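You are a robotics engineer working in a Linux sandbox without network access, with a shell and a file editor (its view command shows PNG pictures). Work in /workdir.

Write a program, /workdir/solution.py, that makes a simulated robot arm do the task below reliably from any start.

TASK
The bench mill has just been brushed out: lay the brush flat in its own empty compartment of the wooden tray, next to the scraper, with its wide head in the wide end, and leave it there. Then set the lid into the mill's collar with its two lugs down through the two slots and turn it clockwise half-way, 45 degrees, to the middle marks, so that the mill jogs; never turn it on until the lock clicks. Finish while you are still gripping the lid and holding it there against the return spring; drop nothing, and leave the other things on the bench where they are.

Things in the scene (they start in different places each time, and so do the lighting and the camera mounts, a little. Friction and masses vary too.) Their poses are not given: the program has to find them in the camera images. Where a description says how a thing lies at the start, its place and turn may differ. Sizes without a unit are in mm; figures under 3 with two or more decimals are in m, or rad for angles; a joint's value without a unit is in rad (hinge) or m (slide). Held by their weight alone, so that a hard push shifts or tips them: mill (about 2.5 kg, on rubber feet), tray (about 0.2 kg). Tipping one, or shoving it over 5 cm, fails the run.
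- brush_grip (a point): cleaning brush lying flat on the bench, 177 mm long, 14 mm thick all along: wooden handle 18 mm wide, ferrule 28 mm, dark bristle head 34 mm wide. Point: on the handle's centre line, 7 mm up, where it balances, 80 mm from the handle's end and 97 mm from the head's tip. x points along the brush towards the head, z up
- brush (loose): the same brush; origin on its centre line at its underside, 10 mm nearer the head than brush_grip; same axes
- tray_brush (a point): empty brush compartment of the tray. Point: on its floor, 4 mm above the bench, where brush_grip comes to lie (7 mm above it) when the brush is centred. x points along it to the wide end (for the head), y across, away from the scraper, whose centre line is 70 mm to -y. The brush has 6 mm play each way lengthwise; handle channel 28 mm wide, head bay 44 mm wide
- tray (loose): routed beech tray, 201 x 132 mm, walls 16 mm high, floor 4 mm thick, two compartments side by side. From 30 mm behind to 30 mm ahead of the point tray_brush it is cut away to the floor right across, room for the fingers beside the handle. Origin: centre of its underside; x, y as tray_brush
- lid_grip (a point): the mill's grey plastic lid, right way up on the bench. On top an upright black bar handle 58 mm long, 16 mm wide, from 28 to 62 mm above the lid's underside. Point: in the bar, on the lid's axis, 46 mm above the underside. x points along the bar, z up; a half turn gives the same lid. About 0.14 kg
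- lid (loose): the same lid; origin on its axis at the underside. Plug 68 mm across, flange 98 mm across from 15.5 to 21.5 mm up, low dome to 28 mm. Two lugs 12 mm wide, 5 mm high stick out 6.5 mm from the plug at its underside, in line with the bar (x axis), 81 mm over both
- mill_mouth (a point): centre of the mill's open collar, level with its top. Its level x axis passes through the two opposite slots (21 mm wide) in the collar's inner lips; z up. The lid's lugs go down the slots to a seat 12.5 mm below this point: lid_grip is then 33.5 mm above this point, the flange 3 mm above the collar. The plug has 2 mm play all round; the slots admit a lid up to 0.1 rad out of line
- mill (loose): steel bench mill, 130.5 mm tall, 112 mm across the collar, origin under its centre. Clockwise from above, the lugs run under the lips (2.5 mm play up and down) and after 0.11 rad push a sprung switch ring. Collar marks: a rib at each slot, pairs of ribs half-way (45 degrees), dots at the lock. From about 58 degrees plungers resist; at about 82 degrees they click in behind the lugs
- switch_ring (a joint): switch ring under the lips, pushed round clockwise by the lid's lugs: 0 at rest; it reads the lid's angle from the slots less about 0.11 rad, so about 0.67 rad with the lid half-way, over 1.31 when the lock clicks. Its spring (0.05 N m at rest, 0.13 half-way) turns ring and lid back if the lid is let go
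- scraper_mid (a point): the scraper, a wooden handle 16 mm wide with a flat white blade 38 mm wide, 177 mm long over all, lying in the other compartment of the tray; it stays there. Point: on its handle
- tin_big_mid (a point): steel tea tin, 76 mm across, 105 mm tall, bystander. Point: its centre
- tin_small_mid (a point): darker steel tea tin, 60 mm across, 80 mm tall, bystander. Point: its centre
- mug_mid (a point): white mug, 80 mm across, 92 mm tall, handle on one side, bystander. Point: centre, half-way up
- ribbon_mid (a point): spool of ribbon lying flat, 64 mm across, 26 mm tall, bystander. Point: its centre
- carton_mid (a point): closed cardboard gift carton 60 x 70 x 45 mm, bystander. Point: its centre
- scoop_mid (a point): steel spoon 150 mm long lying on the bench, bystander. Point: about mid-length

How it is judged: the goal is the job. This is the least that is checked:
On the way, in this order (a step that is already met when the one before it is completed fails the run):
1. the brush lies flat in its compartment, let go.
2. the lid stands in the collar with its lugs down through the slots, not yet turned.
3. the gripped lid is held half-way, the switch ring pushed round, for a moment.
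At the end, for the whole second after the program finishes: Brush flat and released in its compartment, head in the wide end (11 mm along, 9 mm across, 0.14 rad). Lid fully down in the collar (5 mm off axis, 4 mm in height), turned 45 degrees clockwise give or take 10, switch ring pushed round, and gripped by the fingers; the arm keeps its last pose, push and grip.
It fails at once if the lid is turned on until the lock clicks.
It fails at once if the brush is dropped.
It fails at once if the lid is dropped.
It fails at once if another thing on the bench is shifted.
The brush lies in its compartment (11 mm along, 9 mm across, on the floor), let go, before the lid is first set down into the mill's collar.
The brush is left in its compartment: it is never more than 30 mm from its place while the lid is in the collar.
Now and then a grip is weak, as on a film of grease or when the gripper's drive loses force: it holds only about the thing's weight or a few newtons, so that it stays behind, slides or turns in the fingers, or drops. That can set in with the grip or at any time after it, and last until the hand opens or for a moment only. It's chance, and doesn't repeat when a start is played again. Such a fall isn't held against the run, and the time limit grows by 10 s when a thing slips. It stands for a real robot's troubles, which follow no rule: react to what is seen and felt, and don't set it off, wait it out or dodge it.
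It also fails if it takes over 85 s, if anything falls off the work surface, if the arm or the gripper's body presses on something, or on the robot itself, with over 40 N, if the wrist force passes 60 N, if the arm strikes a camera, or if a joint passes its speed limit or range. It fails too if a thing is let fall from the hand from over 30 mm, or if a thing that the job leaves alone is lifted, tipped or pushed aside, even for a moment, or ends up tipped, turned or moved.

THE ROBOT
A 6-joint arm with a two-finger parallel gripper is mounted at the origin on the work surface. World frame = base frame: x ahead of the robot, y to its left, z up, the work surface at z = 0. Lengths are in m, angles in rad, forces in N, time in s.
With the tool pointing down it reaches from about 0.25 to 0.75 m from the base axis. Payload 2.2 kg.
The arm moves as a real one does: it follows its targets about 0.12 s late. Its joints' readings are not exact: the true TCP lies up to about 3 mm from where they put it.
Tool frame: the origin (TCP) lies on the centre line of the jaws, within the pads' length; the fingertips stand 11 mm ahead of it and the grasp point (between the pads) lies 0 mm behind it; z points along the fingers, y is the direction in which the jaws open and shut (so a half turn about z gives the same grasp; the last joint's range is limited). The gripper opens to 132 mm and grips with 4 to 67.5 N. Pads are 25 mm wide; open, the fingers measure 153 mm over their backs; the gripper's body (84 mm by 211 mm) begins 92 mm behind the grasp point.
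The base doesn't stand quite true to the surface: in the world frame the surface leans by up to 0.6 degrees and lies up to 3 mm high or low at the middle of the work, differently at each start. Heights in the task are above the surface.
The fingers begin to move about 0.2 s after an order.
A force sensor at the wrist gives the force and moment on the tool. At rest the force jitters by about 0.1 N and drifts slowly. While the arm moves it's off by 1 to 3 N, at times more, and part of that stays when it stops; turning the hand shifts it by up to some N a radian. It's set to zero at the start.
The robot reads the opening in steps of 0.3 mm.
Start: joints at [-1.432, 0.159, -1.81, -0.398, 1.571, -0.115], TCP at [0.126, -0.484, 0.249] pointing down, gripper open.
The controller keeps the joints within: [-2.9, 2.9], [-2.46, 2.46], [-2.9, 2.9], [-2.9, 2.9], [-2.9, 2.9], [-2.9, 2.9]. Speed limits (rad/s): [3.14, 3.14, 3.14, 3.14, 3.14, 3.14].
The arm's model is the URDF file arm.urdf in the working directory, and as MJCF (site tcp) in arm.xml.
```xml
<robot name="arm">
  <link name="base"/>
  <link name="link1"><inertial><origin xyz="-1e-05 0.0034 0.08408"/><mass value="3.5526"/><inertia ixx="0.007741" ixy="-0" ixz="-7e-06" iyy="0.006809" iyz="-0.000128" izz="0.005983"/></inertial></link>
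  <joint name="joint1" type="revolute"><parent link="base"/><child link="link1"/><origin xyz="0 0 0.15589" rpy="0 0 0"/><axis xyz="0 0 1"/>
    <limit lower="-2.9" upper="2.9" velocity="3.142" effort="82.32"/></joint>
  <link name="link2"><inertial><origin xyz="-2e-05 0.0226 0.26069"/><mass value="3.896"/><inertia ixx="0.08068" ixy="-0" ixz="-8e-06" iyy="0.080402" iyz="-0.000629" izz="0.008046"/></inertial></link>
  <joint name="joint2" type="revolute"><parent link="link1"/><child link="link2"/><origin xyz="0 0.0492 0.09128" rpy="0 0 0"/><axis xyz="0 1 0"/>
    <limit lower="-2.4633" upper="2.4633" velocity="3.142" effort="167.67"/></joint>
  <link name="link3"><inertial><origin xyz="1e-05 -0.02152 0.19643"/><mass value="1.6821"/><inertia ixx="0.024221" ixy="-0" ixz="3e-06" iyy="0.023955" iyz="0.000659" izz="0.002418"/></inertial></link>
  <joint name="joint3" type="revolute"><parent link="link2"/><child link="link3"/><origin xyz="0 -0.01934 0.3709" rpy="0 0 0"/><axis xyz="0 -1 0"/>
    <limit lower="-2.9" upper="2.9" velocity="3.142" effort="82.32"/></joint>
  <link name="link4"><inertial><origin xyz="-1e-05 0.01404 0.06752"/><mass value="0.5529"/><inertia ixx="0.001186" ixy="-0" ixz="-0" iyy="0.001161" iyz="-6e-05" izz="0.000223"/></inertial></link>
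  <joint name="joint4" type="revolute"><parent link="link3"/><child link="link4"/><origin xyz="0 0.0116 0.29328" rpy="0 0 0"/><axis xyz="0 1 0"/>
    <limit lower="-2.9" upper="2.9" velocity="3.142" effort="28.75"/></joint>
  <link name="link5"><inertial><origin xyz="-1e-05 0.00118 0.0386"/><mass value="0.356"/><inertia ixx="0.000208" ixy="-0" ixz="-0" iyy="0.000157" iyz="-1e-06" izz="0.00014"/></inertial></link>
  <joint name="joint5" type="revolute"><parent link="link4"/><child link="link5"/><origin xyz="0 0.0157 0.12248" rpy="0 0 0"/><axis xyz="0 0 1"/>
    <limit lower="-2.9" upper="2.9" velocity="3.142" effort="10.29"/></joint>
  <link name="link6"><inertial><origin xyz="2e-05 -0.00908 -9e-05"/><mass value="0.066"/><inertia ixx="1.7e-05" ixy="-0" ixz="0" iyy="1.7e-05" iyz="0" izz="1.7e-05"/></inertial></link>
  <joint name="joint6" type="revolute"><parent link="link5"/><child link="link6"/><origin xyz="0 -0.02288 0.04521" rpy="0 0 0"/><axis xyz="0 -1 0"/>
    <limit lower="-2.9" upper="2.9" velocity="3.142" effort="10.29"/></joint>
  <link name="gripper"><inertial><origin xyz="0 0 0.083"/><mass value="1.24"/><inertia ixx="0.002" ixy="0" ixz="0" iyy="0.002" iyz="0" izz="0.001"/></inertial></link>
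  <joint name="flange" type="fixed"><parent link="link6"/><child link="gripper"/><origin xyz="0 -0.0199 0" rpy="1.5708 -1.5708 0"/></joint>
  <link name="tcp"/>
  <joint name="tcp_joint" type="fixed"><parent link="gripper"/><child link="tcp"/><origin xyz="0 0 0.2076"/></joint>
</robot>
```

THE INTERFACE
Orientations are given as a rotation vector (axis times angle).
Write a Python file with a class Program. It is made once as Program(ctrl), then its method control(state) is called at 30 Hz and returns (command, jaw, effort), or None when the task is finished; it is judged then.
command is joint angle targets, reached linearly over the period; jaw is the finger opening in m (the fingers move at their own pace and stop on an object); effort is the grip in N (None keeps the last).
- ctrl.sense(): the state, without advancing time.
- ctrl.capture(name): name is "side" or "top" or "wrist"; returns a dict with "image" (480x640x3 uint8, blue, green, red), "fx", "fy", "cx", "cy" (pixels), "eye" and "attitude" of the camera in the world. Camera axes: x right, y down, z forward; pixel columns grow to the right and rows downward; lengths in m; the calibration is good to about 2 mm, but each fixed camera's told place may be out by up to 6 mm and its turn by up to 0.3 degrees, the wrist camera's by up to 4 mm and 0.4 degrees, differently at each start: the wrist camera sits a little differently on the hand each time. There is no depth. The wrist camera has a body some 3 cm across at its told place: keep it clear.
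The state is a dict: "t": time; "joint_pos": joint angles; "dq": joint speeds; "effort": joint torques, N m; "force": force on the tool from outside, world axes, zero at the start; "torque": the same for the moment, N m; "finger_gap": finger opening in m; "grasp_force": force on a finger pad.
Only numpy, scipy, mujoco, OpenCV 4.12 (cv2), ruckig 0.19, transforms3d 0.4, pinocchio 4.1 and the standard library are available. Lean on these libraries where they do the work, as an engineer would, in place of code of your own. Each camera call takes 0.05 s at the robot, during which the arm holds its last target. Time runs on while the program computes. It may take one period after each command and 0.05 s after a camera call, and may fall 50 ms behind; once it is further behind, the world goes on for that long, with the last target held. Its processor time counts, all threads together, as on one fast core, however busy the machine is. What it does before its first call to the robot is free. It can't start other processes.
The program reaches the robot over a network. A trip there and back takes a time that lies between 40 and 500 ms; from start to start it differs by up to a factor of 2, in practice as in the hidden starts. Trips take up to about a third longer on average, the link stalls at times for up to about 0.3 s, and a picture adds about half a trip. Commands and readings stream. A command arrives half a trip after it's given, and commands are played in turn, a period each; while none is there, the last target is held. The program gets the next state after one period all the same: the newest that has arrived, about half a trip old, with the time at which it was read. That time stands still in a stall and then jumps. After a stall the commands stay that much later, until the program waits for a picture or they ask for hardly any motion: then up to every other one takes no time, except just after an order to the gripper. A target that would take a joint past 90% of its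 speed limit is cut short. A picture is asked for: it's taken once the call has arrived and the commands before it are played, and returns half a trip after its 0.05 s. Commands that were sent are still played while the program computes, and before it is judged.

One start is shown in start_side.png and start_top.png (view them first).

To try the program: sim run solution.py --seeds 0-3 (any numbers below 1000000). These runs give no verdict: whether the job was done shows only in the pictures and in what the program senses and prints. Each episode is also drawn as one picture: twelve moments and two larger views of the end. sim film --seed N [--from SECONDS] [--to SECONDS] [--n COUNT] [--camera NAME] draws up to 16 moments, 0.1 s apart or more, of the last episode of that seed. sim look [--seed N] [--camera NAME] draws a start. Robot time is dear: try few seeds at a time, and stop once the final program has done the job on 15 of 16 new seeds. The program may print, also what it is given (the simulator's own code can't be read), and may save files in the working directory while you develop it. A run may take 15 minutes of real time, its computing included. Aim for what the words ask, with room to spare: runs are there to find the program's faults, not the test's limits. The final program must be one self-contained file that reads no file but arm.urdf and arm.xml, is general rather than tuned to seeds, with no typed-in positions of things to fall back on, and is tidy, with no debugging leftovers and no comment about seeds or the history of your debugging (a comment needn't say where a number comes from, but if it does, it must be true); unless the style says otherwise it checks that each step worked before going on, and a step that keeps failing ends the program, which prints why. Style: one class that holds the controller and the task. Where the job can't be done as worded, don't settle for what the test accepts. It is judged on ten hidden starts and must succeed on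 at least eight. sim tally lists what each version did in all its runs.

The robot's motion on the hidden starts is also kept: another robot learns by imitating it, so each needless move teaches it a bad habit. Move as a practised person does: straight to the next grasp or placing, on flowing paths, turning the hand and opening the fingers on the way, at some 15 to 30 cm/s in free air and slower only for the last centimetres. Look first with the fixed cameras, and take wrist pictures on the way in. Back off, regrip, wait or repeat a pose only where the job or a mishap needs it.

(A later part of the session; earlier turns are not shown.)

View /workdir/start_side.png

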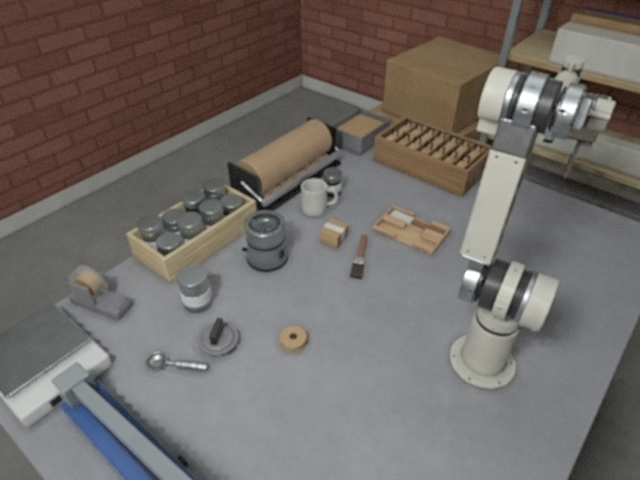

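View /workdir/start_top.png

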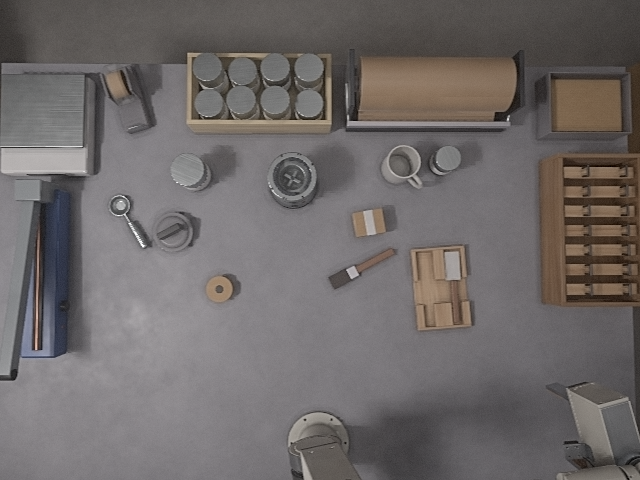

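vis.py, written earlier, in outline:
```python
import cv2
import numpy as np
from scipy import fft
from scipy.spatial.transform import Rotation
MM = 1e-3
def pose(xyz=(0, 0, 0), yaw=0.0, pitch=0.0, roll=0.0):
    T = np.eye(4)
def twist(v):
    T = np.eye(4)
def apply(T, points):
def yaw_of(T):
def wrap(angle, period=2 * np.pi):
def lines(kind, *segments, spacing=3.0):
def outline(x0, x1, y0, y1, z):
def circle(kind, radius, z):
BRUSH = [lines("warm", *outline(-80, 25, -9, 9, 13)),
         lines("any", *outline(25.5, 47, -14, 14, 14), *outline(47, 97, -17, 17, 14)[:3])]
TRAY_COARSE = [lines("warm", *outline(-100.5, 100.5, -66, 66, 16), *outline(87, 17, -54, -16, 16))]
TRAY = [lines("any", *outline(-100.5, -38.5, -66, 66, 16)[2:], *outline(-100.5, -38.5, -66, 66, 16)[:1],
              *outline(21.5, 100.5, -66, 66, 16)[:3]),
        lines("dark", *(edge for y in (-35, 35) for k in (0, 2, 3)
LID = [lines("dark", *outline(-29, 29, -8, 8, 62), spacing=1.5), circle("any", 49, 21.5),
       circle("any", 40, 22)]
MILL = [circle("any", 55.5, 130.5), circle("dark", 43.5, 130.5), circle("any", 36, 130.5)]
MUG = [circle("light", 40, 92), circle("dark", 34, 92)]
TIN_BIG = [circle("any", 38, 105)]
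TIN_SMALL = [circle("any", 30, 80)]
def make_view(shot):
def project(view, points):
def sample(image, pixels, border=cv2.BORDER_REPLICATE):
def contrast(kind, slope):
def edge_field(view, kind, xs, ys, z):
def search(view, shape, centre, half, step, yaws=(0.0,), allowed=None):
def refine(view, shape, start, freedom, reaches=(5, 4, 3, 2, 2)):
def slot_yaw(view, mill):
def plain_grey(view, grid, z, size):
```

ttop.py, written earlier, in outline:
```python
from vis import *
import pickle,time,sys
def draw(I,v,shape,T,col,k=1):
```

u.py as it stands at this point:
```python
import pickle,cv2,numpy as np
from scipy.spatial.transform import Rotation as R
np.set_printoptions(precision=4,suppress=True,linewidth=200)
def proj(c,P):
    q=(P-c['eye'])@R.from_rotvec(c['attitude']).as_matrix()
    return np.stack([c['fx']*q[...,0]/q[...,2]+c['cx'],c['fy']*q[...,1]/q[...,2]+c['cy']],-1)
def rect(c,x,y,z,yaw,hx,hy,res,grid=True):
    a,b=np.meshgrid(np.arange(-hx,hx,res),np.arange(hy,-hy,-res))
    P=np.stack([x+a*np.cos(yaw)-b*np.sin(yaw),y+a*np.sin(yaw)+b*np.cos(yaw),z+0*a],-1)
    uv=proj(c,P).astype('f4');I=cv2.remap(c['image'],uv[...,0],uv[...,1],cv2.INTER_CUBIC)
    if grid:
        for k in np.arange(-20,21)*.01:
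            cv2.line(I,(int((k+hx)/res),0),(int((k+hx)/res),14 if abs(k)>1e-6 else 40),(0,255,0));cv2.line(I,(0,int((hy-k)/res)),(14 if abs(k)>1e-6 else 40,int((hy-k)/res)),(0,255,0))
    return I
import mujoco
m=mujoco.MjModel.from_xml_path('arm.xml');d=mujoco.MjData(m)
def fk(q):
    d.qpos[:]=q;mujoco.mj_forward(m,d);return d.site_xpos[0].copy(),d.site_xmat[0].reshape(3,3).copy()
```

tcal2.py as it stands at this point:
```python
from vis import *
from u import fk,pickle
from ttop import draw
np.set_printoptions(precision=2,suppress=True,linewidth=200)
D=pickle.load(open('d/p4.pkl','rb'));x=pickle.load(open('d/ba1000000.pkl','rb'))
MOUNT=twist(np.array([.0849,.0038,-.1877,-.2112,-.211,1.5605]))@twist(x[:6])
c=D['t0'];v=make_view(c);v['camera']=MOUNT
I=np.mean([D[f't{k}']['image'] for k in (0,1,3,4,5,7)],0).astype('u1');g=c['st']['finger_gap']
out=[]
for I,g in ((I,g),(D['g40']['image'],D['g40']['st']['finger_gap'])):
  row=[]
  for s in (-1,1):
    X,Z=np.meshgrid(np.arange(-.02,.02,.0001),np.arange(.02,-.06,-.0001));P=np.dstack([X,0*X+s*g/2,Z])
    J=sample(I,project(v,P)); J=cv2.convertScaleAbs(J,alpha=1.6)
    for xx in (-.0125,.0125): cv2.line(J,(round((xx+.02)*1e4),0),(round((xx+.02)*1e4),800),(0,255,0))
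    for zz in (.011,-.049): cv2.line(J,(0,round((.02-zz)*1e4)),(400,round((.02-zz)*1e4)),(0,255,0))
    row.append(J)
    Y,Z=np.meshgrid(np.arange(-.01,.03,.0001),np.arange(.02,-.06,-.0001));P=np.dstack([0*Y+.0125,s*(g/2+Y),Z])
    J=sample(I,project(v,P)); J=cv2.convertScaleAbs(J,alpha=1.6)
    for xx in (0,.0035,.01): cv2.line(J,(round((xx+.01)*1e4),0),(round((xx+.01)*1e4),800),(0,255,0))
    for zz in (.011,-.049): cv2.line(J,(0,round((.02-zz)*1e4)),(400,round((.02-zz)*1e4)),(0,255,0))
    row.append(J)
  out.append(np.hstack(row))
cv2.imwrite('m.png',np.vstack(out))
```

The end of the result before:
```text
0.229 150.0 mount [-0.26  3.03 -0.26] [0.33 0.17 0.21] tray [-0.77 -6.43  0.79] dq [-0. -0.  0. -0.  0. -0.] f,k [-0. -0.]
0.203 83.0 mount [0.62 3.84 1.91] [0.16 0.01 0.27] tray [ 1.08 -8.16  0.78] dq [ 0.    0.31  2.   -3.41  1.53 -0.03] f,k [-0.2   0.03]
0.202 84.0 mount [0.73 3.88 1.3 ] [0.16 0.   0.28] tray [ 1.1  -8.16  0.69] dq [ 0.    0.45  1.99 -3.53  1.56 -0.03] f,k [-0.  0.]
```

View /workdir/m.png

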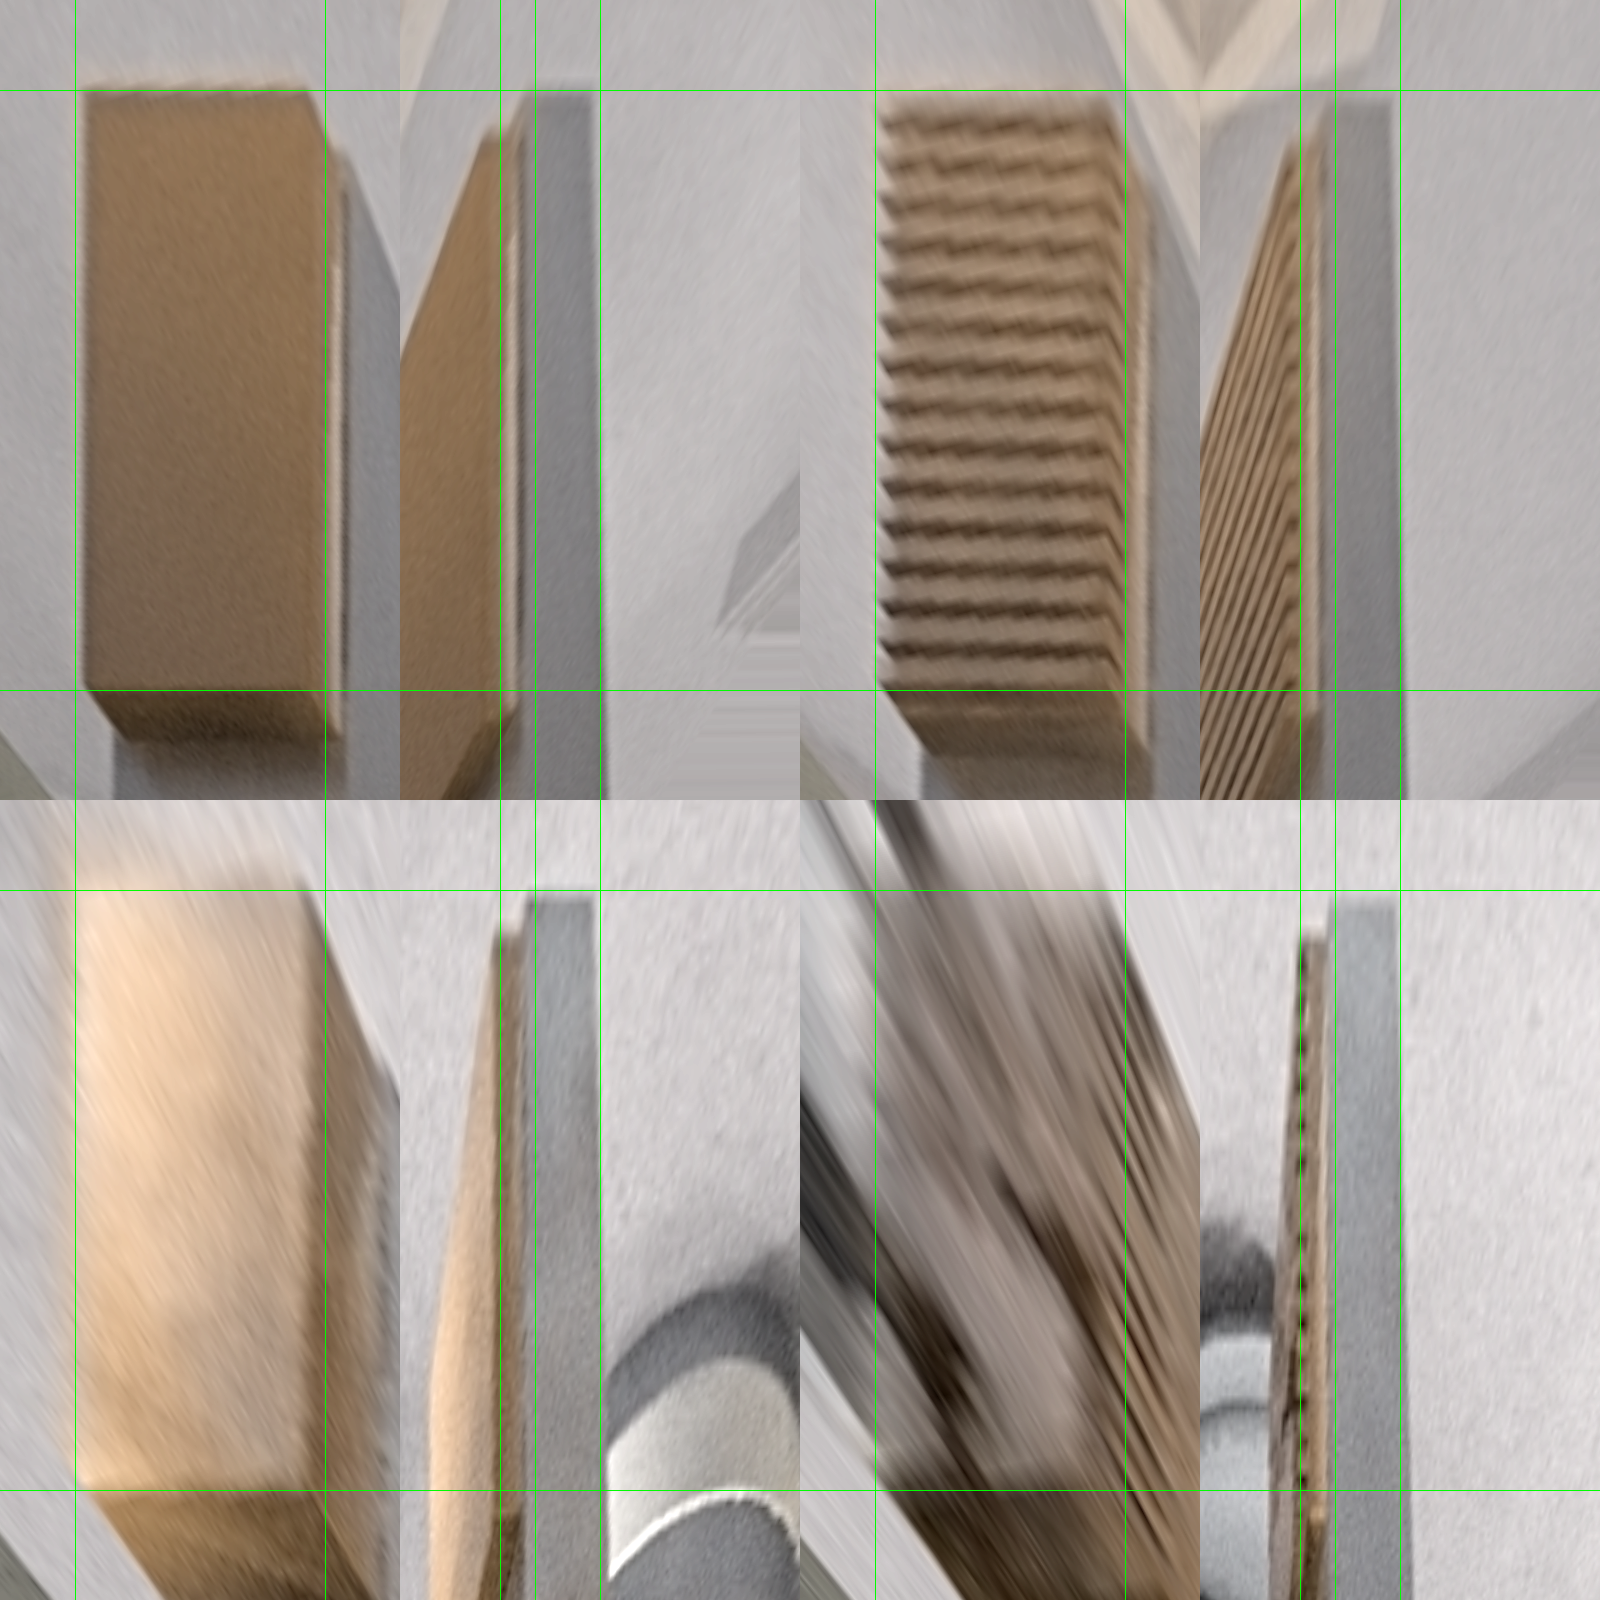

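```bash
cd /workdir; python3 - <<'E'
s=open('vis.py').read()
s=s[:s.index('def pads')]+'''def fingers(gap):
    """The outlines of the pads and of the fingers' backs in the tool frame, seen from the wrist."""
    y, pads, backs = gap / MM / 2, [], []
    for side in (-1, 1):
        pad = [(11.2, side * (y + 2.5), 10.6), (11.2, side * y, 10.6), (-11.2, side * y, 10.6),
               (-11.2, side * y, -49), (-11.2, side * (y + 3), -49)][::side]
        back = [(12.5, side * (y + 11.1), -60), (12.5, side * (y + 9.4), 10.6), (12.5, side * (y + 3.2), 10.6)]
        pads += zip(pad, pad[1:])
        backs += zip(back, back[1:])
    return lines("any", *pads, spacing=0.8), lines("any", *backs, spacing=0.8)


def mount_error(view, hand, gap):
    """Where the fingers seem to be, in the tool frame, because the wrist camera sits off its told place."""
    shape = fingers(gap)
    _, points, tangents = shape[0]
    pixels = project(view, apply(hand, points))
    along = project(view, apply(hand, points + MM * tangents)) - pixels
    inward = 2 * np.c_[along[:, 1], -along[:, 0]] / np.linalg.norm(along, axis=1, keepdims=True)
    shifts = np.mgrid[-18:19, -18:19].reshape(2, -1).T
    inner, outer = (sample(view["channels"][..., 1], pixels + s * inward + shifts[:, None]) for s in (1, -1))
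    shift = shifts[np.tanh((inner - outer) / 0.1).mean(1).argmax()]
    depth = apply(np.linalg.inv(view["camera"]) @ hand, points)[:, 2].mean()
    start = pose(view["camera"][:3, :2] @ (shift * depth / view["focal"])) @ hand
    seen, fit = refine(view, shape, start, [3 * MM] * 3 + [0.004] * 3, (4, 4, 3, 2, 2, 1.5))
    return np.linalg.inv(hand) @ seen, fit
'''
open('vis.py','w').write(s)
E
cat > tcal.py <<'E'
from vis import *
from ttop import draw
from u import fk,pickle
np.set_printoptions(precision=2,suppress=True)
D0=pickle.load(open('d/p0.pkl','rb'));D=pickle.load(open('d/p4.pkl','rb'));D1=pickle.load(open('d/p1.pkl','rb'));D2=pickle.load(open('d/p2.pkl','rb'))
D0['wrist']['st']=D0['st'];out=[]
MOUNT=twist(np.array([.0849,.0038,-.1877,-.2112,-.211,1.5605]))
x=pickle.load(open('d/ba1000000.pkl','rb'));T=MOUNT@np.linalg.inv(MOUNT@twist(x[:6]));print('truth',T[:3,3]*1000,np.degrees(Rotation.from_matrix(T[:3,:3]).as_rotvec()))
for c in [v for k,v in D.items() if k!='log']+[D1['brush16'],D1['lid18'],D1['mill22'],D2['w1']]:
    v=make_view(c);v['camera']=MOUNT;g=c['st']['finger_gap']
    T,f=mount_error(v,np.eye(4),g)
    print(round(g,3),T[:3,3]*1000,np.degrees(Rotation.from_matrix(T[:3,:3]).as_rotvec()),round(f,2))
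E
python3 tcal.py
```

```text
truth [-1.31 -3.72 -1.56] [ 0.08 -0.17 -0.27]
0.132 [-1.54 -3.42 -2.02] [ 0.1  -0.03  0.02] 0.92
0.132 [-1.61 -3.36 -2.05] [ 0.11 -0.06  0.1 ] 0.93
0.132 [-1.64 -3.32 -2.04] [ 0.1  -0.08  0.13] 0.94
0.132 [-1.6  -3.32 -2.21] [ 0.11 -0.    0.08] 0.9
0.132 [-1.62 -3.42 -1.94] [ 0.12 -0.07  0.03] 0.93
0.132 [-1.63 -3.58 -1.22] [ 0.13 -0.07 -0.1 ] 0.9
0.132 [-1.65 -3.38 -2.  ] [ 0.07 -0.07  0.04] 0.93
0.132 [-1.48 -3.35 -2.09] [ 0.06 -0.07 -0.05] 0.85
0.132 [-1.65 -3.36 -2.03] [ 0.1  -0.12  0.05] 0.94
0.132 [-1.65 -3.63 -1.11] [ 0.11 -0.11 -0.18] 0.94
0.132 [-1.63 -3.43 -1.85] [ 0.1  -0.08 -0.01] 0.92
0.132 [-1.67 -3.38 -1.47] [ 0.04 -0.09  0.03] 0.95
0.04 [-1.3  -3.56 -1.78] [ 0.11 -0.17 -0.21] 0.96
0.045 [-1.15 -3.56 -2.12] [ 0.06 -0.23 -0.27] 0.99
0.045 [-1.25 -3.53 -1.98] [ 0.03 -0.18 -0.19] 0.97
0.045 [-1.18 -3.52 -2.12] [ 0.09 -0.11 -0.3 ] 0.92
0.018 [-2.14  0.04 -1.22] [-0.27 -0.13 -0.06] 0.91
```

```bash
cd /workdir; cat > tplan.py <<'E'
from vis import *
from u import fk,pickle,m,d,mujoco
np.set_printoptions(precision=2,suppress=True,linewidth=200)
r=pickle.load(open('d/tops.pkl','rb'))
def ik(T):
    az=np.arctan2(T[1,3],T[0,3])-.1;q=np.array([az,.6,-1.7,-.7,1.571,wrap(az-yaw_of(T))]);J=np.zeros((6,6))
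    for i in range(40):
        a,B=fk(q); e=np.r_[T[:3,3]-a,Rotation.from_matrix(T[:3,:3]@B.T).as_rotvec()]
        if abs(e).max()<1e-5: q[5]=wrap(q[5]);return q,d.xpos[4].copy()
        mujoco.mj_jacSite(m,d,J[:3],J[3:],0); s=np.linalg.solve(J.T@J+1e-5*np.eye(6),J.T@e);q+=s*min(1,.4/abs(s).max())
    return None,None
def box(x,y,z,s=8): return np.stack(np.meshgrid(*[np.linspace(a,b,max(2,int((b-a)/s)+1)) for a,b in (x,y,z)]),-1).reshape(-1,3)*MM
H=np.vstack([box((-26,26),(-106,106),(-190,-105)),box((-22,22),(-60,60),(-100,-92)),box((-12.5,12.5),(-30,30),(-90,11)),box((-60,-30),(-14,14),(-120,-92)),box((70,100),(-15,15),(-203,-173))])
for s,v in r.items():
    B=v['brush'];mm=v['mill'][:2,3];G=v['tray']@pose([-.0085,.035,.004]);o=[]
    for sg in (1,-1):
        for th in range(0,62,3):
            t=np.radians(th)*sg;sh=.008*sg*(th>0)
            # lean towards +x of the brush for t>0
            g=pose([sh+.011*np.sin(t)-.0125*np.cos(t)*np.sign(t)*min(1,abs(t)/.5),0,.003+.011*np.cos(t)+.0125*abs(np.sin(t))],np.pi,-t,np.pi)
            P=apply(B@g,H);cl=np.maximum(np.linalg.norm(P[:,:2]-mm,axis=1)-.056,P[:,2]-.132).min()
            if cl>.007: break
        (q1,p1),(q2,p2)=ik(B@g),ik(G@g)
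        o.append(f"{th*sg:4d} "+' '.join('   unreachable                    ' if q is None else 'q3 %5.2f q4 %5.2f q6 %5.2f z4 %.2f r4 %.2f|'%(q[2],q[3],q[5],p[2],np.hypot(*p[:2])) for q,p in ((q1,p1),(q2,p2))))
        if th==0: break
    if th or q2 is None or abs(q2[5])>2.8: print(s,(apply(np.linalg.inv(B),v['mill'][:3,3])*1e3)[:2].round(),*o,sep='\n   ')
E
python3 tplan.py
```

```text
2
   [ -19. -132.]
     33 q3 -2.16 q4 -1.94 q6  0.80 z4 0.17 r4 0.31|    unreachable                    
    -54 q3 -0.80 q4  0.51 q6  0.31 z4 0.30 r4 0.61| q3 -1.78 q4 -2.44 q6  2.87 z4 0.04 r4 0.37|
4
   [-18. -99.]
     36 q3 -2.49 q4 -2.59 q6  0.57 z4 0.14 r4 0.20| q3 -0.97 q4  0.18 q6  2.85 z4 0.32 r4 0.59|
    -57 q3 -1.13 q4  0.42 q6  0.18 z4 0.29 r4 0.56| q3 -2.07 q4 -2.78 q6  2.72 z4 0.03 r4 0.27|
5
   [-107. -139.]
      0 q3 -2.02 q4 -1.15 q6  0.35 z4 0.26 r4 0.36| q3 -2.06 q4 -1.16 q6  2.85 z4 0.27 r4 0.35|
14
   [  79. -114.]
     60 q3 -2.18 q4 -2.09 q6  1.24 z4 0.10 r4 0.28|    unreachable                    
     -3 q3 -2.07 q4 -1.13 q6  0.92 z4 0.27 r4 0.35| q3 -2.00 q4 -1.18 q6  2.47 z4 0.26 r4 0.37|
16
   [-28. 103.]
     33 q3 -2.44 q4 -2.58 q6 -0.05 z4 0.14 r4 0.22| q3 -1.12 q4  0.00 q6  2.70 z4 0.32 r4 0.56|
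    -60 q3 -0.54 q4  0.81 q6 -0.01 z4 0.29 r4 0.64| q3 -2.04 q4 -2.65 q6  2.52 z4 0.03 r4 0.28|
17
   [ -29. -157.]
     18 q3 -2.19 q4 -1.77 q6  0.04 z4 0.20 r4 0.31| q3 -1.58 q4 -0.48 q6  2.81 z4 0.31 r4 0.47|
    -48 q3 -0.61 q4  0.60 q6  0.02 z4 0.31 r4 0.63| q3 -2.25 q4 -2.71 q6  2.71 z4 0.08 r4 0.25|
19
   [ -26. -100.]
     33 q3 -2.53 q4 -2.34 q6  0.88 z4 0.17 r4 0.20| q3 -1.16 q4  0.04 q6  2.92 z4 0.32 r4 0.55|
    -60 q3 -1.34 q4  0.31 q6  0.24 z4 0.29 r4 0.52| q3 -2.09 q4 -3.00 q6  2.85 z4 0.01 r4 0.25|
20
   [  -6. -142.]
     39 q3 -2.45 q4 -2.81 q6  0.22 z4 0.11 r4 0.20| q3 -0.94 q4  0.19 q6  2.71 z4 0.31 r4 0.59|
    -45 q3 -1.23 q4  0.21 q6  0.09 z4 0.31 r4 0.54| q3 -2.14 q4 -2.24 q6  2.38 z4 0.12 r4 0.30|
23
   [  -4. -124.]
     42 q3 -2.15 q4 -2.49 q6  0.20 z4 0.10 r4 0.29|    unreachable                    
    -48 q3 -0.33 q4  0.75 q6  0.09 z4 0.31 r4 0.65| q3 -1.99 q4 -2.39 q6  2.70 z4 0.08 r4 0.33|
30
   [ -32. -154.]
     18 q3 -2.10 q4 -1.69 q6  0.22 z4 0.20 r4 0.34| q3 -1.35 q4 -0.41 q6  2.52 z4 0.30 r4 0.52|
    -51    unreachable                     q3 -2.02 q4 -2.22 q6  2.35 z4 0.09 r4 0.33|
34
   [ -30. -104.]
     33 q3 -2.51 q4 -2.68 q6  0.09 z4 0.14 r4 0.20| q3 -1.68 q4 -0.39 q6  2.48 z4 0.30 r4 0.45|
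    -60 q3 -0.79 q4  0.67 q6  0.03 z4 0.29 r4 0.61| q3 -2.40 q4 -2.29 q6  1.83 z4 0.11 r4 0.22|
35
   [ -33. -134.]
     27 q3 -2.27 q4 -2.05 q6  0.46 z4 0.17 r4 0.28| q3 -1.05 q4 -0.18 q6  2.34 z4 0.30 r4 0.58|
    -60 q3 -0.34 q4  0.90 q6  0.14 z4 0.29 r4 0.65| q3 -1.79 q4 -1.79 q6  1.99 z4 0.09 r4 0.39|
36
   [ -60. -133.]
     12 q3 -2.15 q4 -1.52 q6  0.49 z4 0.23 r4 0.33| q3 -1.86 q4 -0.83 q6  2.39 z4 0.29 r4 0.40|
    -60 q3 -0.35 q4  0.89 q6  0.16 z4 0.29 r4 0.65| q3 -2.28 q4 -2.49 q6  2.10 z4 0.07 r4 0.23|
37
   [  37. -148.]
     57 q3 -2.18 q4 -3.11 q6  0.15 z4 0.02 r4 0.22|    unreachable                    
    -18 q3 -1.71 q4 -0.54 q6  0.13 z4 0.31 r4 0.44| q3 -1.94 q4 -1.37 q6  2.21 z4 0.23 r4 0.38|
39
   [ 5. 86.]
     60 q3 -2.18 q4 -3.23 q6 -0.15 z4 0.00 r4 0.20| q3 -0.86 q4  0.58 q6  2.88 z4 0.29 r4 0.60|
    -60 q3 -0.22 q4  0.99 q6 -0.06 z4 0.29 r4 0.66| q3 -2.33 q4 -2.82 q6  2.28 z4 0.05 r4 0.20|
41
   [   0. -126.]
     45 q3 -2.20 q4 -2.69 q6 -0.01 z4 0.08 r4 0.26| q3 -1.33 q4  0.04 q6  2.68 z4 0.31 r4 0.52|
    -45 q3 -0.64 q4  0.53 q6 -0.01 z4 0.32 r4 0.63| q3 -2.42 q4 -2.32 q6  2.10 z4 0.14 r4 0.23|
45
   [  23. -161.]
     42 q3 -2.23 q4 -2.62 q6  0.08 z4 0.09 r4 0.26| q3 -1.18 q4  0.08 q6  2.66 z4 0.31 r4 0.55|
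    -18 q3 -1.55 q4 -0.45 q6  0.06 z4 0.31 r4 0.48| q3 -2.17 q4 -1.56 q6  2.24 z4 0.23 r4 0.32|
48
   [ -23. -120.]
     33 q3 -1.99 q4 -1.49 q6  1.23 z4 0.20 r4 0.37| q3 -0.70 q4  0.18 q6  2.57 z4 0.31 r4 0.62|
    -60 q3 -0.94 q4  0.42 q6  0.45 z4 0.28 r4 0.59| q3 -1.78 q4 -2.20 q6  2.37 z4 0.04 r4 0.37|
50
   [ -54. -133.]
     15 q3 -2.07 q4 -1.55 q6 -0.40 z4 0.22 r4 0.35| q3 -1.85 q4 -0.80 q6  2.29 z4 0.29 r4 0.40|
    -60    unreachable                     q3 -2.30 q4 -2.15 q6  1.84 z4 0.11 r4 0.25|
52
   [  62. -154.]
     60 q3 -2.13 q4 -3.11 q6  0.24 z4 0.00 r4 0.23|    unreachable                    
     -3 q3 -1.99 q4 -1.05 q6  0.25 z4 0.27 r4 0.37| q3 -1.64 q4 -0.97 q6  2.78 z4 0.26 r4 0.46|
53
   [  27. -135.]
     57 q3 -2.09 q4 -2.24 q6  0.99 z4 0.08 r4 0.30| q3 -1.10 q4  0.27 q6  2.64 z4 0.28 r4 0.57|
    -30 q3 -1.58 q4 -0.37 q6  0.62 z4 0.30 r4 0.47| q3 -2.21 q4 -1.58 q6  1.86 z4 0.22 r4 0.31|
55
   [-48.  99.]
     21 q3 -2.41 q4 -2.05 q6  0.36 z4 0.20 r4 0.25| q3 -1.06 q4 -0.12 q6  2.92 z4 0.31 r4 0.57|
    -60 q3 -0.77 q4  0.67 q6  0.11 z4 0.29 r4 0.62| q3 -1.86 q4 -2.73 q6  2.92 z4 0.01 r4 0.32|
58
   [  66. -143.]
     60 q3 -1.94 q4 -2.27 q6  0.87 z4 0.05 r4 0.33|    unreachable                    
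     -3 q3 -1.80 q4 -0.95 q6  0.78 z4 0.27 r4 0.42| q3 -1.57 q4 -0.92 q6  2.74 z4 0.26 r4 0.47|
```

```bash
cd /workdir; cat > ba2.py <<'E'
from vis import *
from u import fk,pickle
from scipy.optimize import least_squares
np.set_printoptions(precision=2,suppress=True,linewidth=200)
D=pickle.load(open('d/p4.pkl','rb'));D1=pickle.load(open('d/p1.pkl','rb'));x=pickle.load(open('d/ba1000000.pkl','rb'))
def FK(q):
    p,M=fk(q);T=np.eye(4);T[:3,:3]=M;T[:3,3]=p;return T
def V(c,dq=1):
    v=make_view(c);q=c['st']['joint_pos'];v['camera']=FK(q+dq*x[12:18])@np.linalg.inv(FK(q))@v['camera']@twist(x[:6]);return v
rows=[]
for c in (D['m0'],D['m1'],D['m2'],D1['mill22'],D1['mill16']):
    v=V(c);T,sc=search(v,MILL,[.51,.128,0],[.016,.016],.001);T,f=refine(v,MILL,T,[.003,.003,.005,0,0,0]);print(T[:3,3]*1e3,sc,f,np.degrees(slot_yaw(v,T)[0]),slot_yaw(v,T)[1],[np.median(a).round(2) for a in np.split(v['dbg'][4],[111,198])])
    v0=V(c,0);print('   reading frame',refine(v0,MILL,T,[.003,.003,.005,0,0,0],(8,6,4,3,2,2))[0][:3,3]*1e3)
    a,r=np.meshgrid(np.radians(np.arange(0,360,.25)),np.arange(60,30,-.1)*MM)
    I=sample(c['image'],project(v,np.dstack([r*np.cos(a),r*np.sin(a),0*a+.1305])+T[:3,3]))
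    for k in (55.5,43.5,36): I[round((60-k)*10),::6]=(0,255,0)
    rows.append(I)
for c in (D1['lid18'],D1['lid10']):
    v=V(c);T,sc=search(v,LID,[.503,.338,0],[.016,.016],.001,np.radians(np.arange(0,180,5)));T,f=refine(v,LID,T,[.003,.003,.005,0,0,.1]);print(T[:3,3]*1e3,sc,f,np.degrees(yaw_of(T)),[np.median(a).round(2) for a in np.split(v['dbg'][4],[100,198])])
    a,r=np.meshgrid(np.radians(np.arange(0,360,.25)),np.arange(55,35,-.1)*MM)
    I=sample(c['image'],project(v,np.dstack([r*np.cos(a),r*np.sin(a),0*a+.0215])+T[:3,3]))
    for k in (49,40): I[round((55-k)*10),::6]=(0,255,0)
    rows.append(I)
for c in (D1['brush16'],D1['brush8'],D['m0']):
    v=V(c);T,sc=search(v,BRUSH,[.535,-.055,0],[.016,.016],.001,2.62+np.radians(np.arange(-6,7,2)));T,f=refine(v,BRUSH,T,[.003,.003,.005,0,0,.1]);print(T[:3,3]*1e3,sc,f,np.degrees(yaw_of(T)))
cv2.imwrite('m.png',np.vstack(rows))
E
python3 ba2.py
```

View /workdir/m.png

```text
[514.32 129.51   1.13] 0.78257066 0.8037037037037037 -2.4999999999999973 0.6783192346578351 [np.float64(0.07), np.float64(-0.38), np.float64(0.09)]
   reading frame [512.5  128.41  -5.53]
[514.56 129.28   1.37] 0.7861757 0.8037037037037037 -2.4999999999999973 0.6789403623937209 [np.float64(0.2), np.float64(-0.53), np.float64(-0.13)]
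   reading frame [512.62 128.41   0.08]
[514.62 129.24   0.3 ] 0.8021408 0.7222222222222222 -2.4999999999999973 0.6801977666567148 [np.float64(0.3), np.float64(-0.26), np.float64(-0.49)]
   reading frame [512.09 127.85   0.67]
[514.83 129.17   1.45] 0.7382937 0.7111111111111111 -1.9999999999999774 0.6139034059861219 [np.float64(0.24), np.float64(-0.49), np.float64(0.01)]
   reading frame [512.19 129.08  -3.78]
[514.77 129.13   1.03] 0.64869076 0.7111111111111111 -1.9999999999999774 0.5440454135105107 [np.float64(0.03), np.float64(-0.51), np.float64(-0.13)]
   reading frame [513.   128.39   0.02]
[506.41 336.5   -3.65] 0.72590214 0.9172661870503597 152.41543078307726 [np.float64(0.25), np.float64(0.24), np.float64(-0.23)]
[506.14 336.65  -4.93] 0.5794656 0.8776978417266187 152.25375577532552 [np.float64(0.25), np.float64(0.06), np.float64(-0.2)]
[542.42 -58.92  -1.54] 0.9367677 0.949685534591195 149.79524300887644
[542.8  -59.14  -0.91] 0.8714657 0.8742138364779874 149.7380681421172
[543.25 -57.96  -0.35] 0.85582477 0.7421383647798742 150.3619013696901
```

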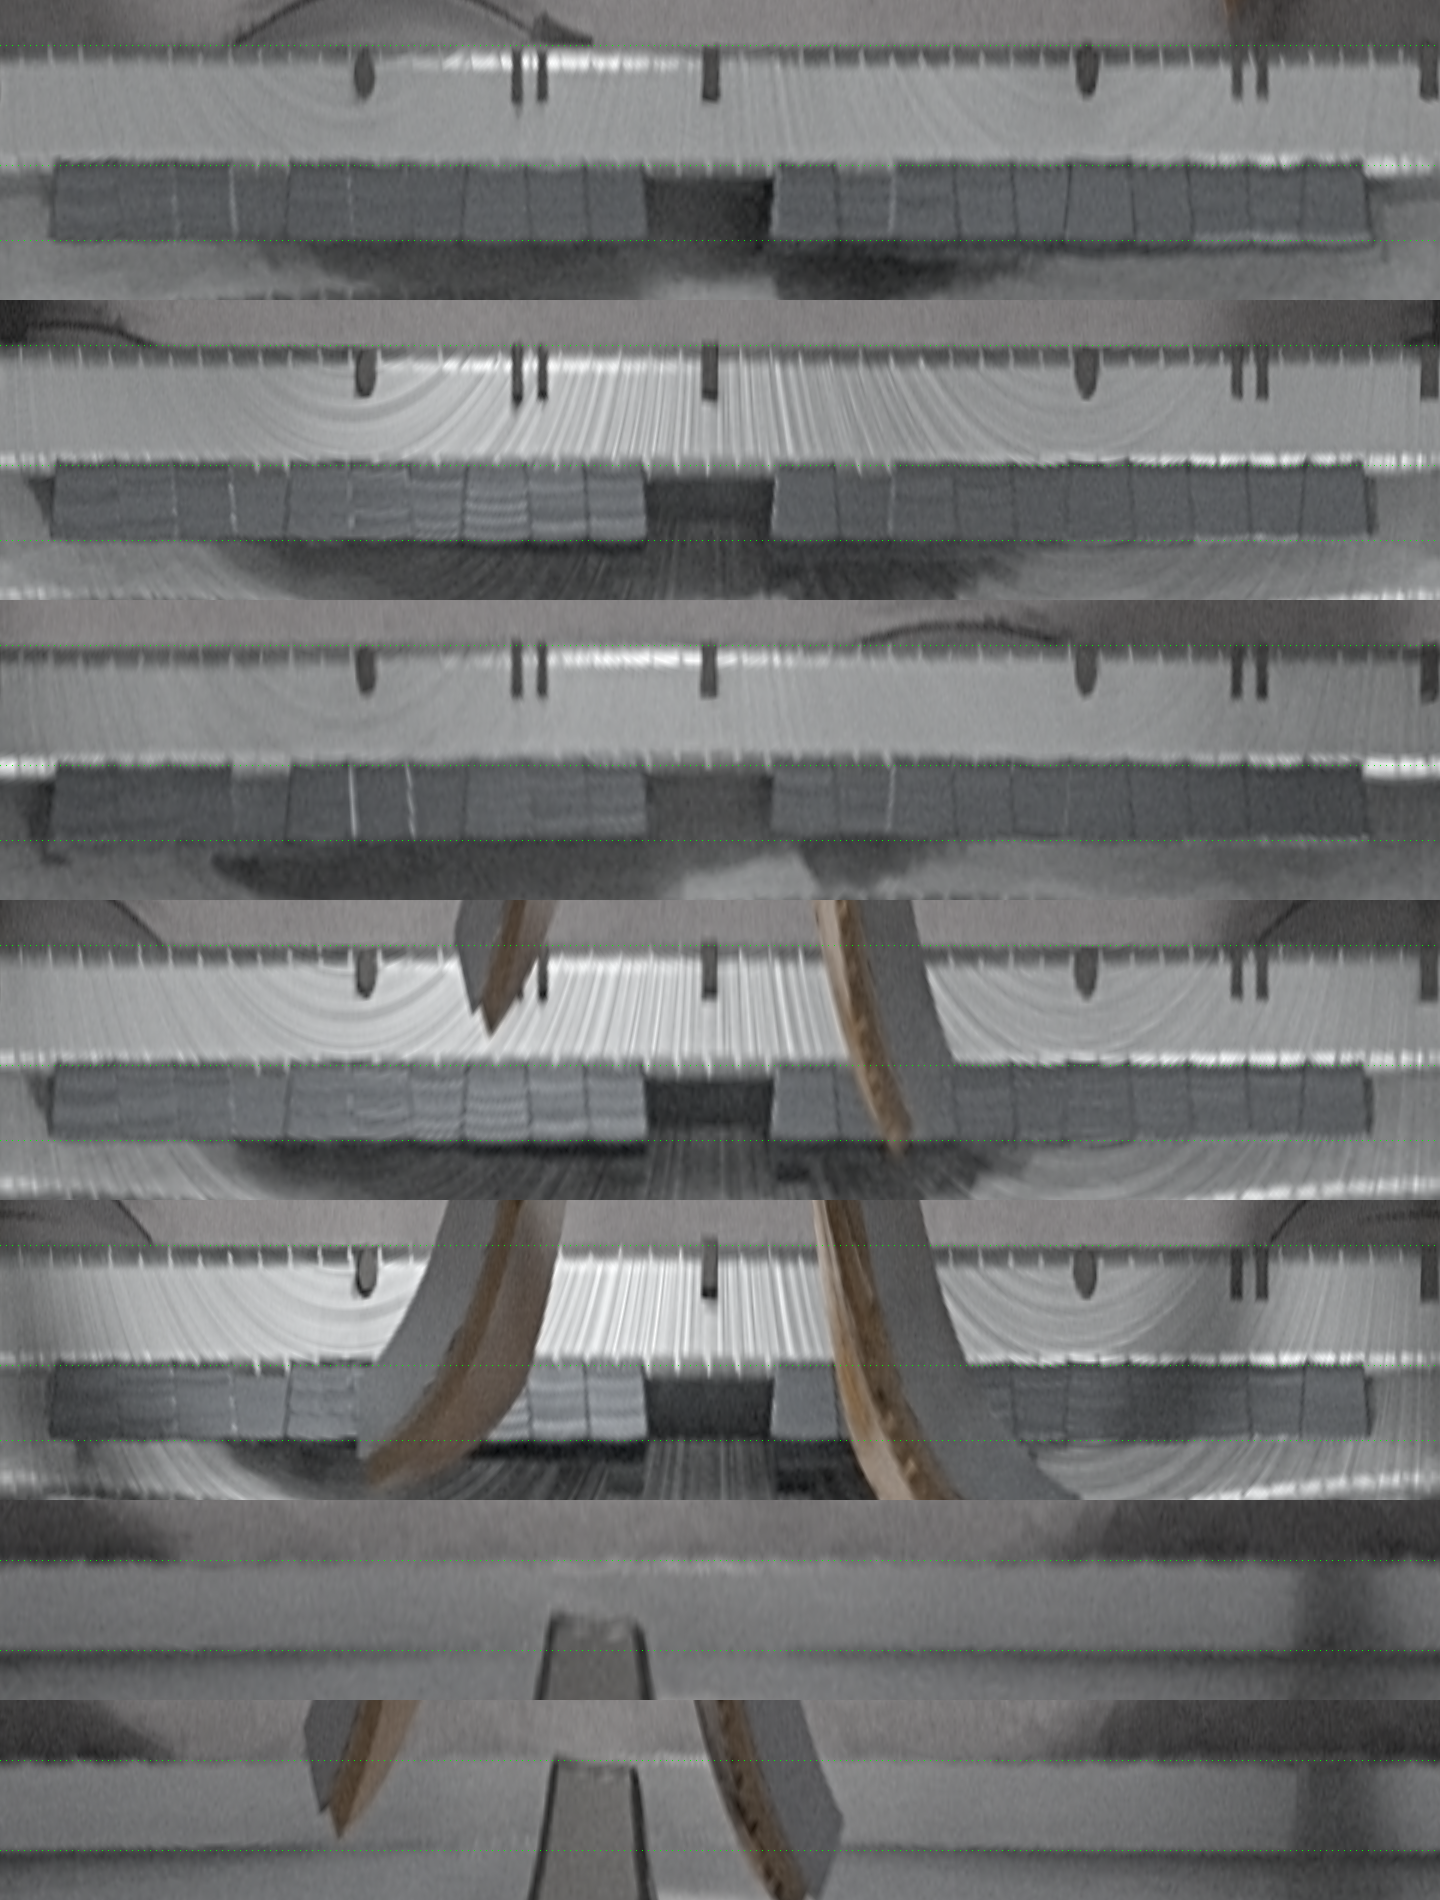

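```bash
cd /workdir; cp base.txt probe5.py; cat >> probe5.py <<'E'
    def touch(s,x,y,yaw,z):
        yield from s.wait(.7); f0=s.st['force'][2]; z1=z-.012
        while s.st['force'][2]-f0<2 and z>z1:
            z-=.003/30; s.q=s.ik(np.array([x,y,z]),down(yaw),s.q); yield
        print('stop',z,s.fk(s.st['joint_pos'])[0],s.st['force'])
    def task(s):
        s.jaw=.0
        yield from s.go([.465,.128,.18],0,2.2)
        yield from s.go([.465,.128,.145],0,.7)
        yield from s.touch(.465,.128,0,.145)
OUT='d/p5.pkl'
E
sim run probe5.py --seeds 1
```

```text
seed 1: ran (6.75 s)
  peaks (forces smoothed over 0.04 s; joint_speed as a share of its limit): {'wrist_N': 18.88, 'joint_speed': 0.54}
  printed:
    stop 0.13990000000000055 [0.4649 0.1284 0.1411] [-1.4027  1.6862  3.2092]
seed 1 drawn, picture: /workdir/pics/film_6_1.png
1 run
```

```bash
cd /workdir; cat > ba3.py <<'E'
exec(open('ba2.py').read().split('rows=[]')[0])
def tri(name,cs,shape,c0,yaws,h):
    A=np.zeros((3,3));b=np.zeros(3);Ts=[]
    for c in cs:
        v=V(c);T,sc=search(v,shape,c0,[.006,.006],.001,yaws);T,f=refine(v,shape,T,[.003,.003,.005,0,0,.1],(3,3,2,2));e=v['camera'][:3,3];p=T[:3,3]+[0,0,h];d=(p-e)/np.linalg.norm(p-e);M=np.eye(3)-np.outer(d,d);A+=M;b+=M@e;print(name,T[:3,3]*1e3,round(f,2),'dist',np.linalg.norm(p-e).round(3));Ts.append(v)
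    p=np.linalg.solve(A,b)-[0,0,h];print('tri',p*1e3);return p,Ts
p,vs=tri('lid',[D1['lid18'],D1['lid10'],D1['mill22'],D['m1'],D['m2']],LID,[.506,.336,0],[np.radians(152.3)],.03)
rows=[]
for v,c in zip(vs,[D1['lid18'],D1['lid10']]):
    a,r=np.meshgrid(np.radians(np.arange(0,360,.25)),np.arange(55,35,-.1)*MM)
    I=sample(c['image'],project(v,np.dstack([r*np.cos(a),r*np.sin(a),0*a+.0215])+p))
    for k in (49,40): I[round((55-k)*10),::6]=(0,255,0)
    rows.append(I)
    X,Y=np.meshgrid(np.arange(-36,36,.05),np.arange(-12,12,.05));I=sample(c['image'],project(v,apply(pose(p,np.radians(152.3)),np.dstack([X,Y,0*X+62])*MM)))
    I[[80,400],::6]=(0,255,0);I[::6,[140,1300]]=(0,255,0);rows.append(I)
cv2.imwrite('m.png',cv2.convertScaleAbs(np.vstack(rows),alpha=1.5))
tri('brush',[D1['brush16'],D1['brush8'],D['m0'],D1['mill22']],BRUSH,[.542,-.059,0],[np.radians(149.8)],.014)
tri('mill',[D['m0'],D['m1'],D['m2'],D1['mill22'],D1['mill16']],MILL,[.514,.129,0],[0],.13)
E
python3 ba3.py
```

View /workdir/m.png

```text
lid [506.41 336.5   -3.71] 0.91 dist 0.353
lid [506.16 336.62  -4.78] 0.87 dist 0.276
lid [505.95 338.34  -6.93] 0.81 dist 0.449
lid [506.16 337.41  -5.05] 0.86 dist 0.407
lid [507.14 338.11  -6.42] 0.76 dist 0.485
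tri [506.7  336.25  -3.05]
brush [542.37 -58.9   -1.69] 0.95 dist 0.344
brush [542.79 -59.13  -0.49] 0.89 dist 0.268
brush [543.19 -58.25  -0.78] 0.73 dist 0.471
brush [543.08 -59.08  -1.76] 0.79 dist 0.44
tri [542.85 -58.88  -1.34]
mill [514.33 129.58   1.3 ] 0.81 dist 0.285
mill [514.52 129.28   1.31] 0.79 dist 0.252
mill [514.88 130.18  -2.33] 0.71 dist 0.314
mill [514.81 129.17   1.43] 0.72 dist 0.288
mill [514.78 129.13   1.03] 0.71 dist 0.238
tri [514.53 129.34   0.72]
```

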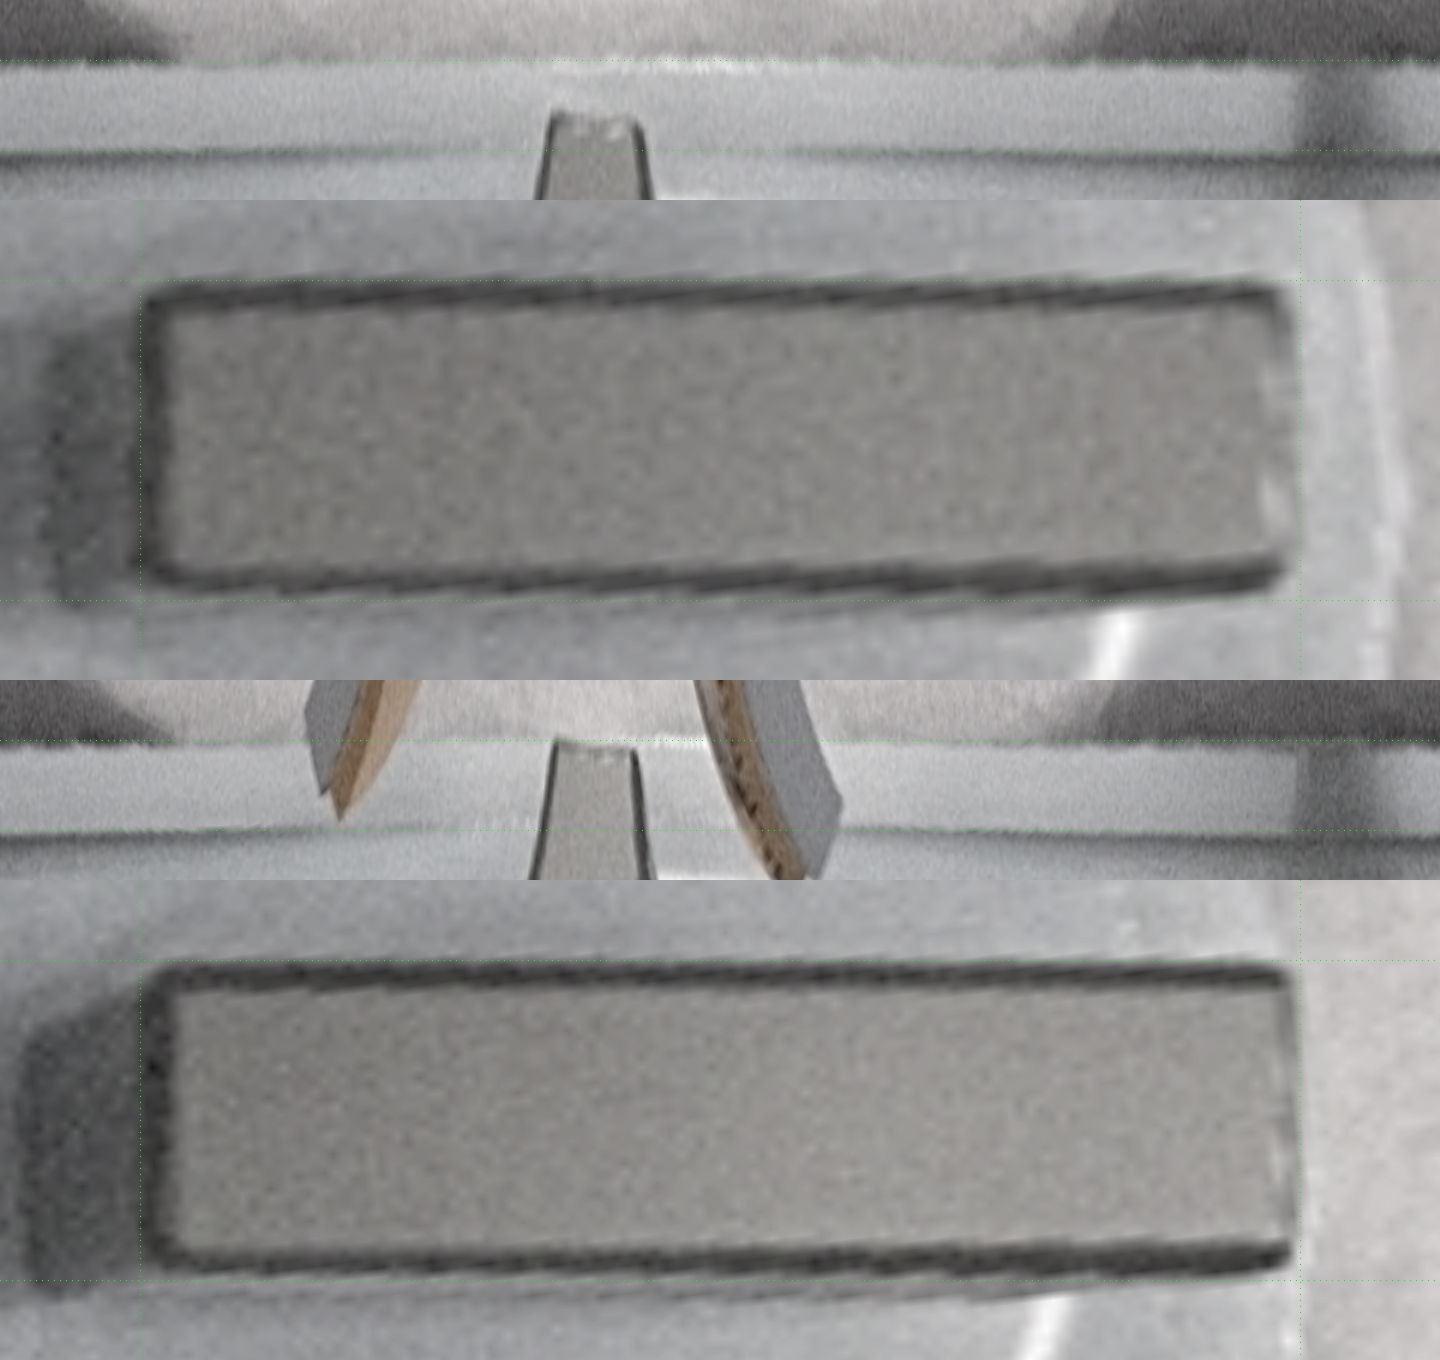

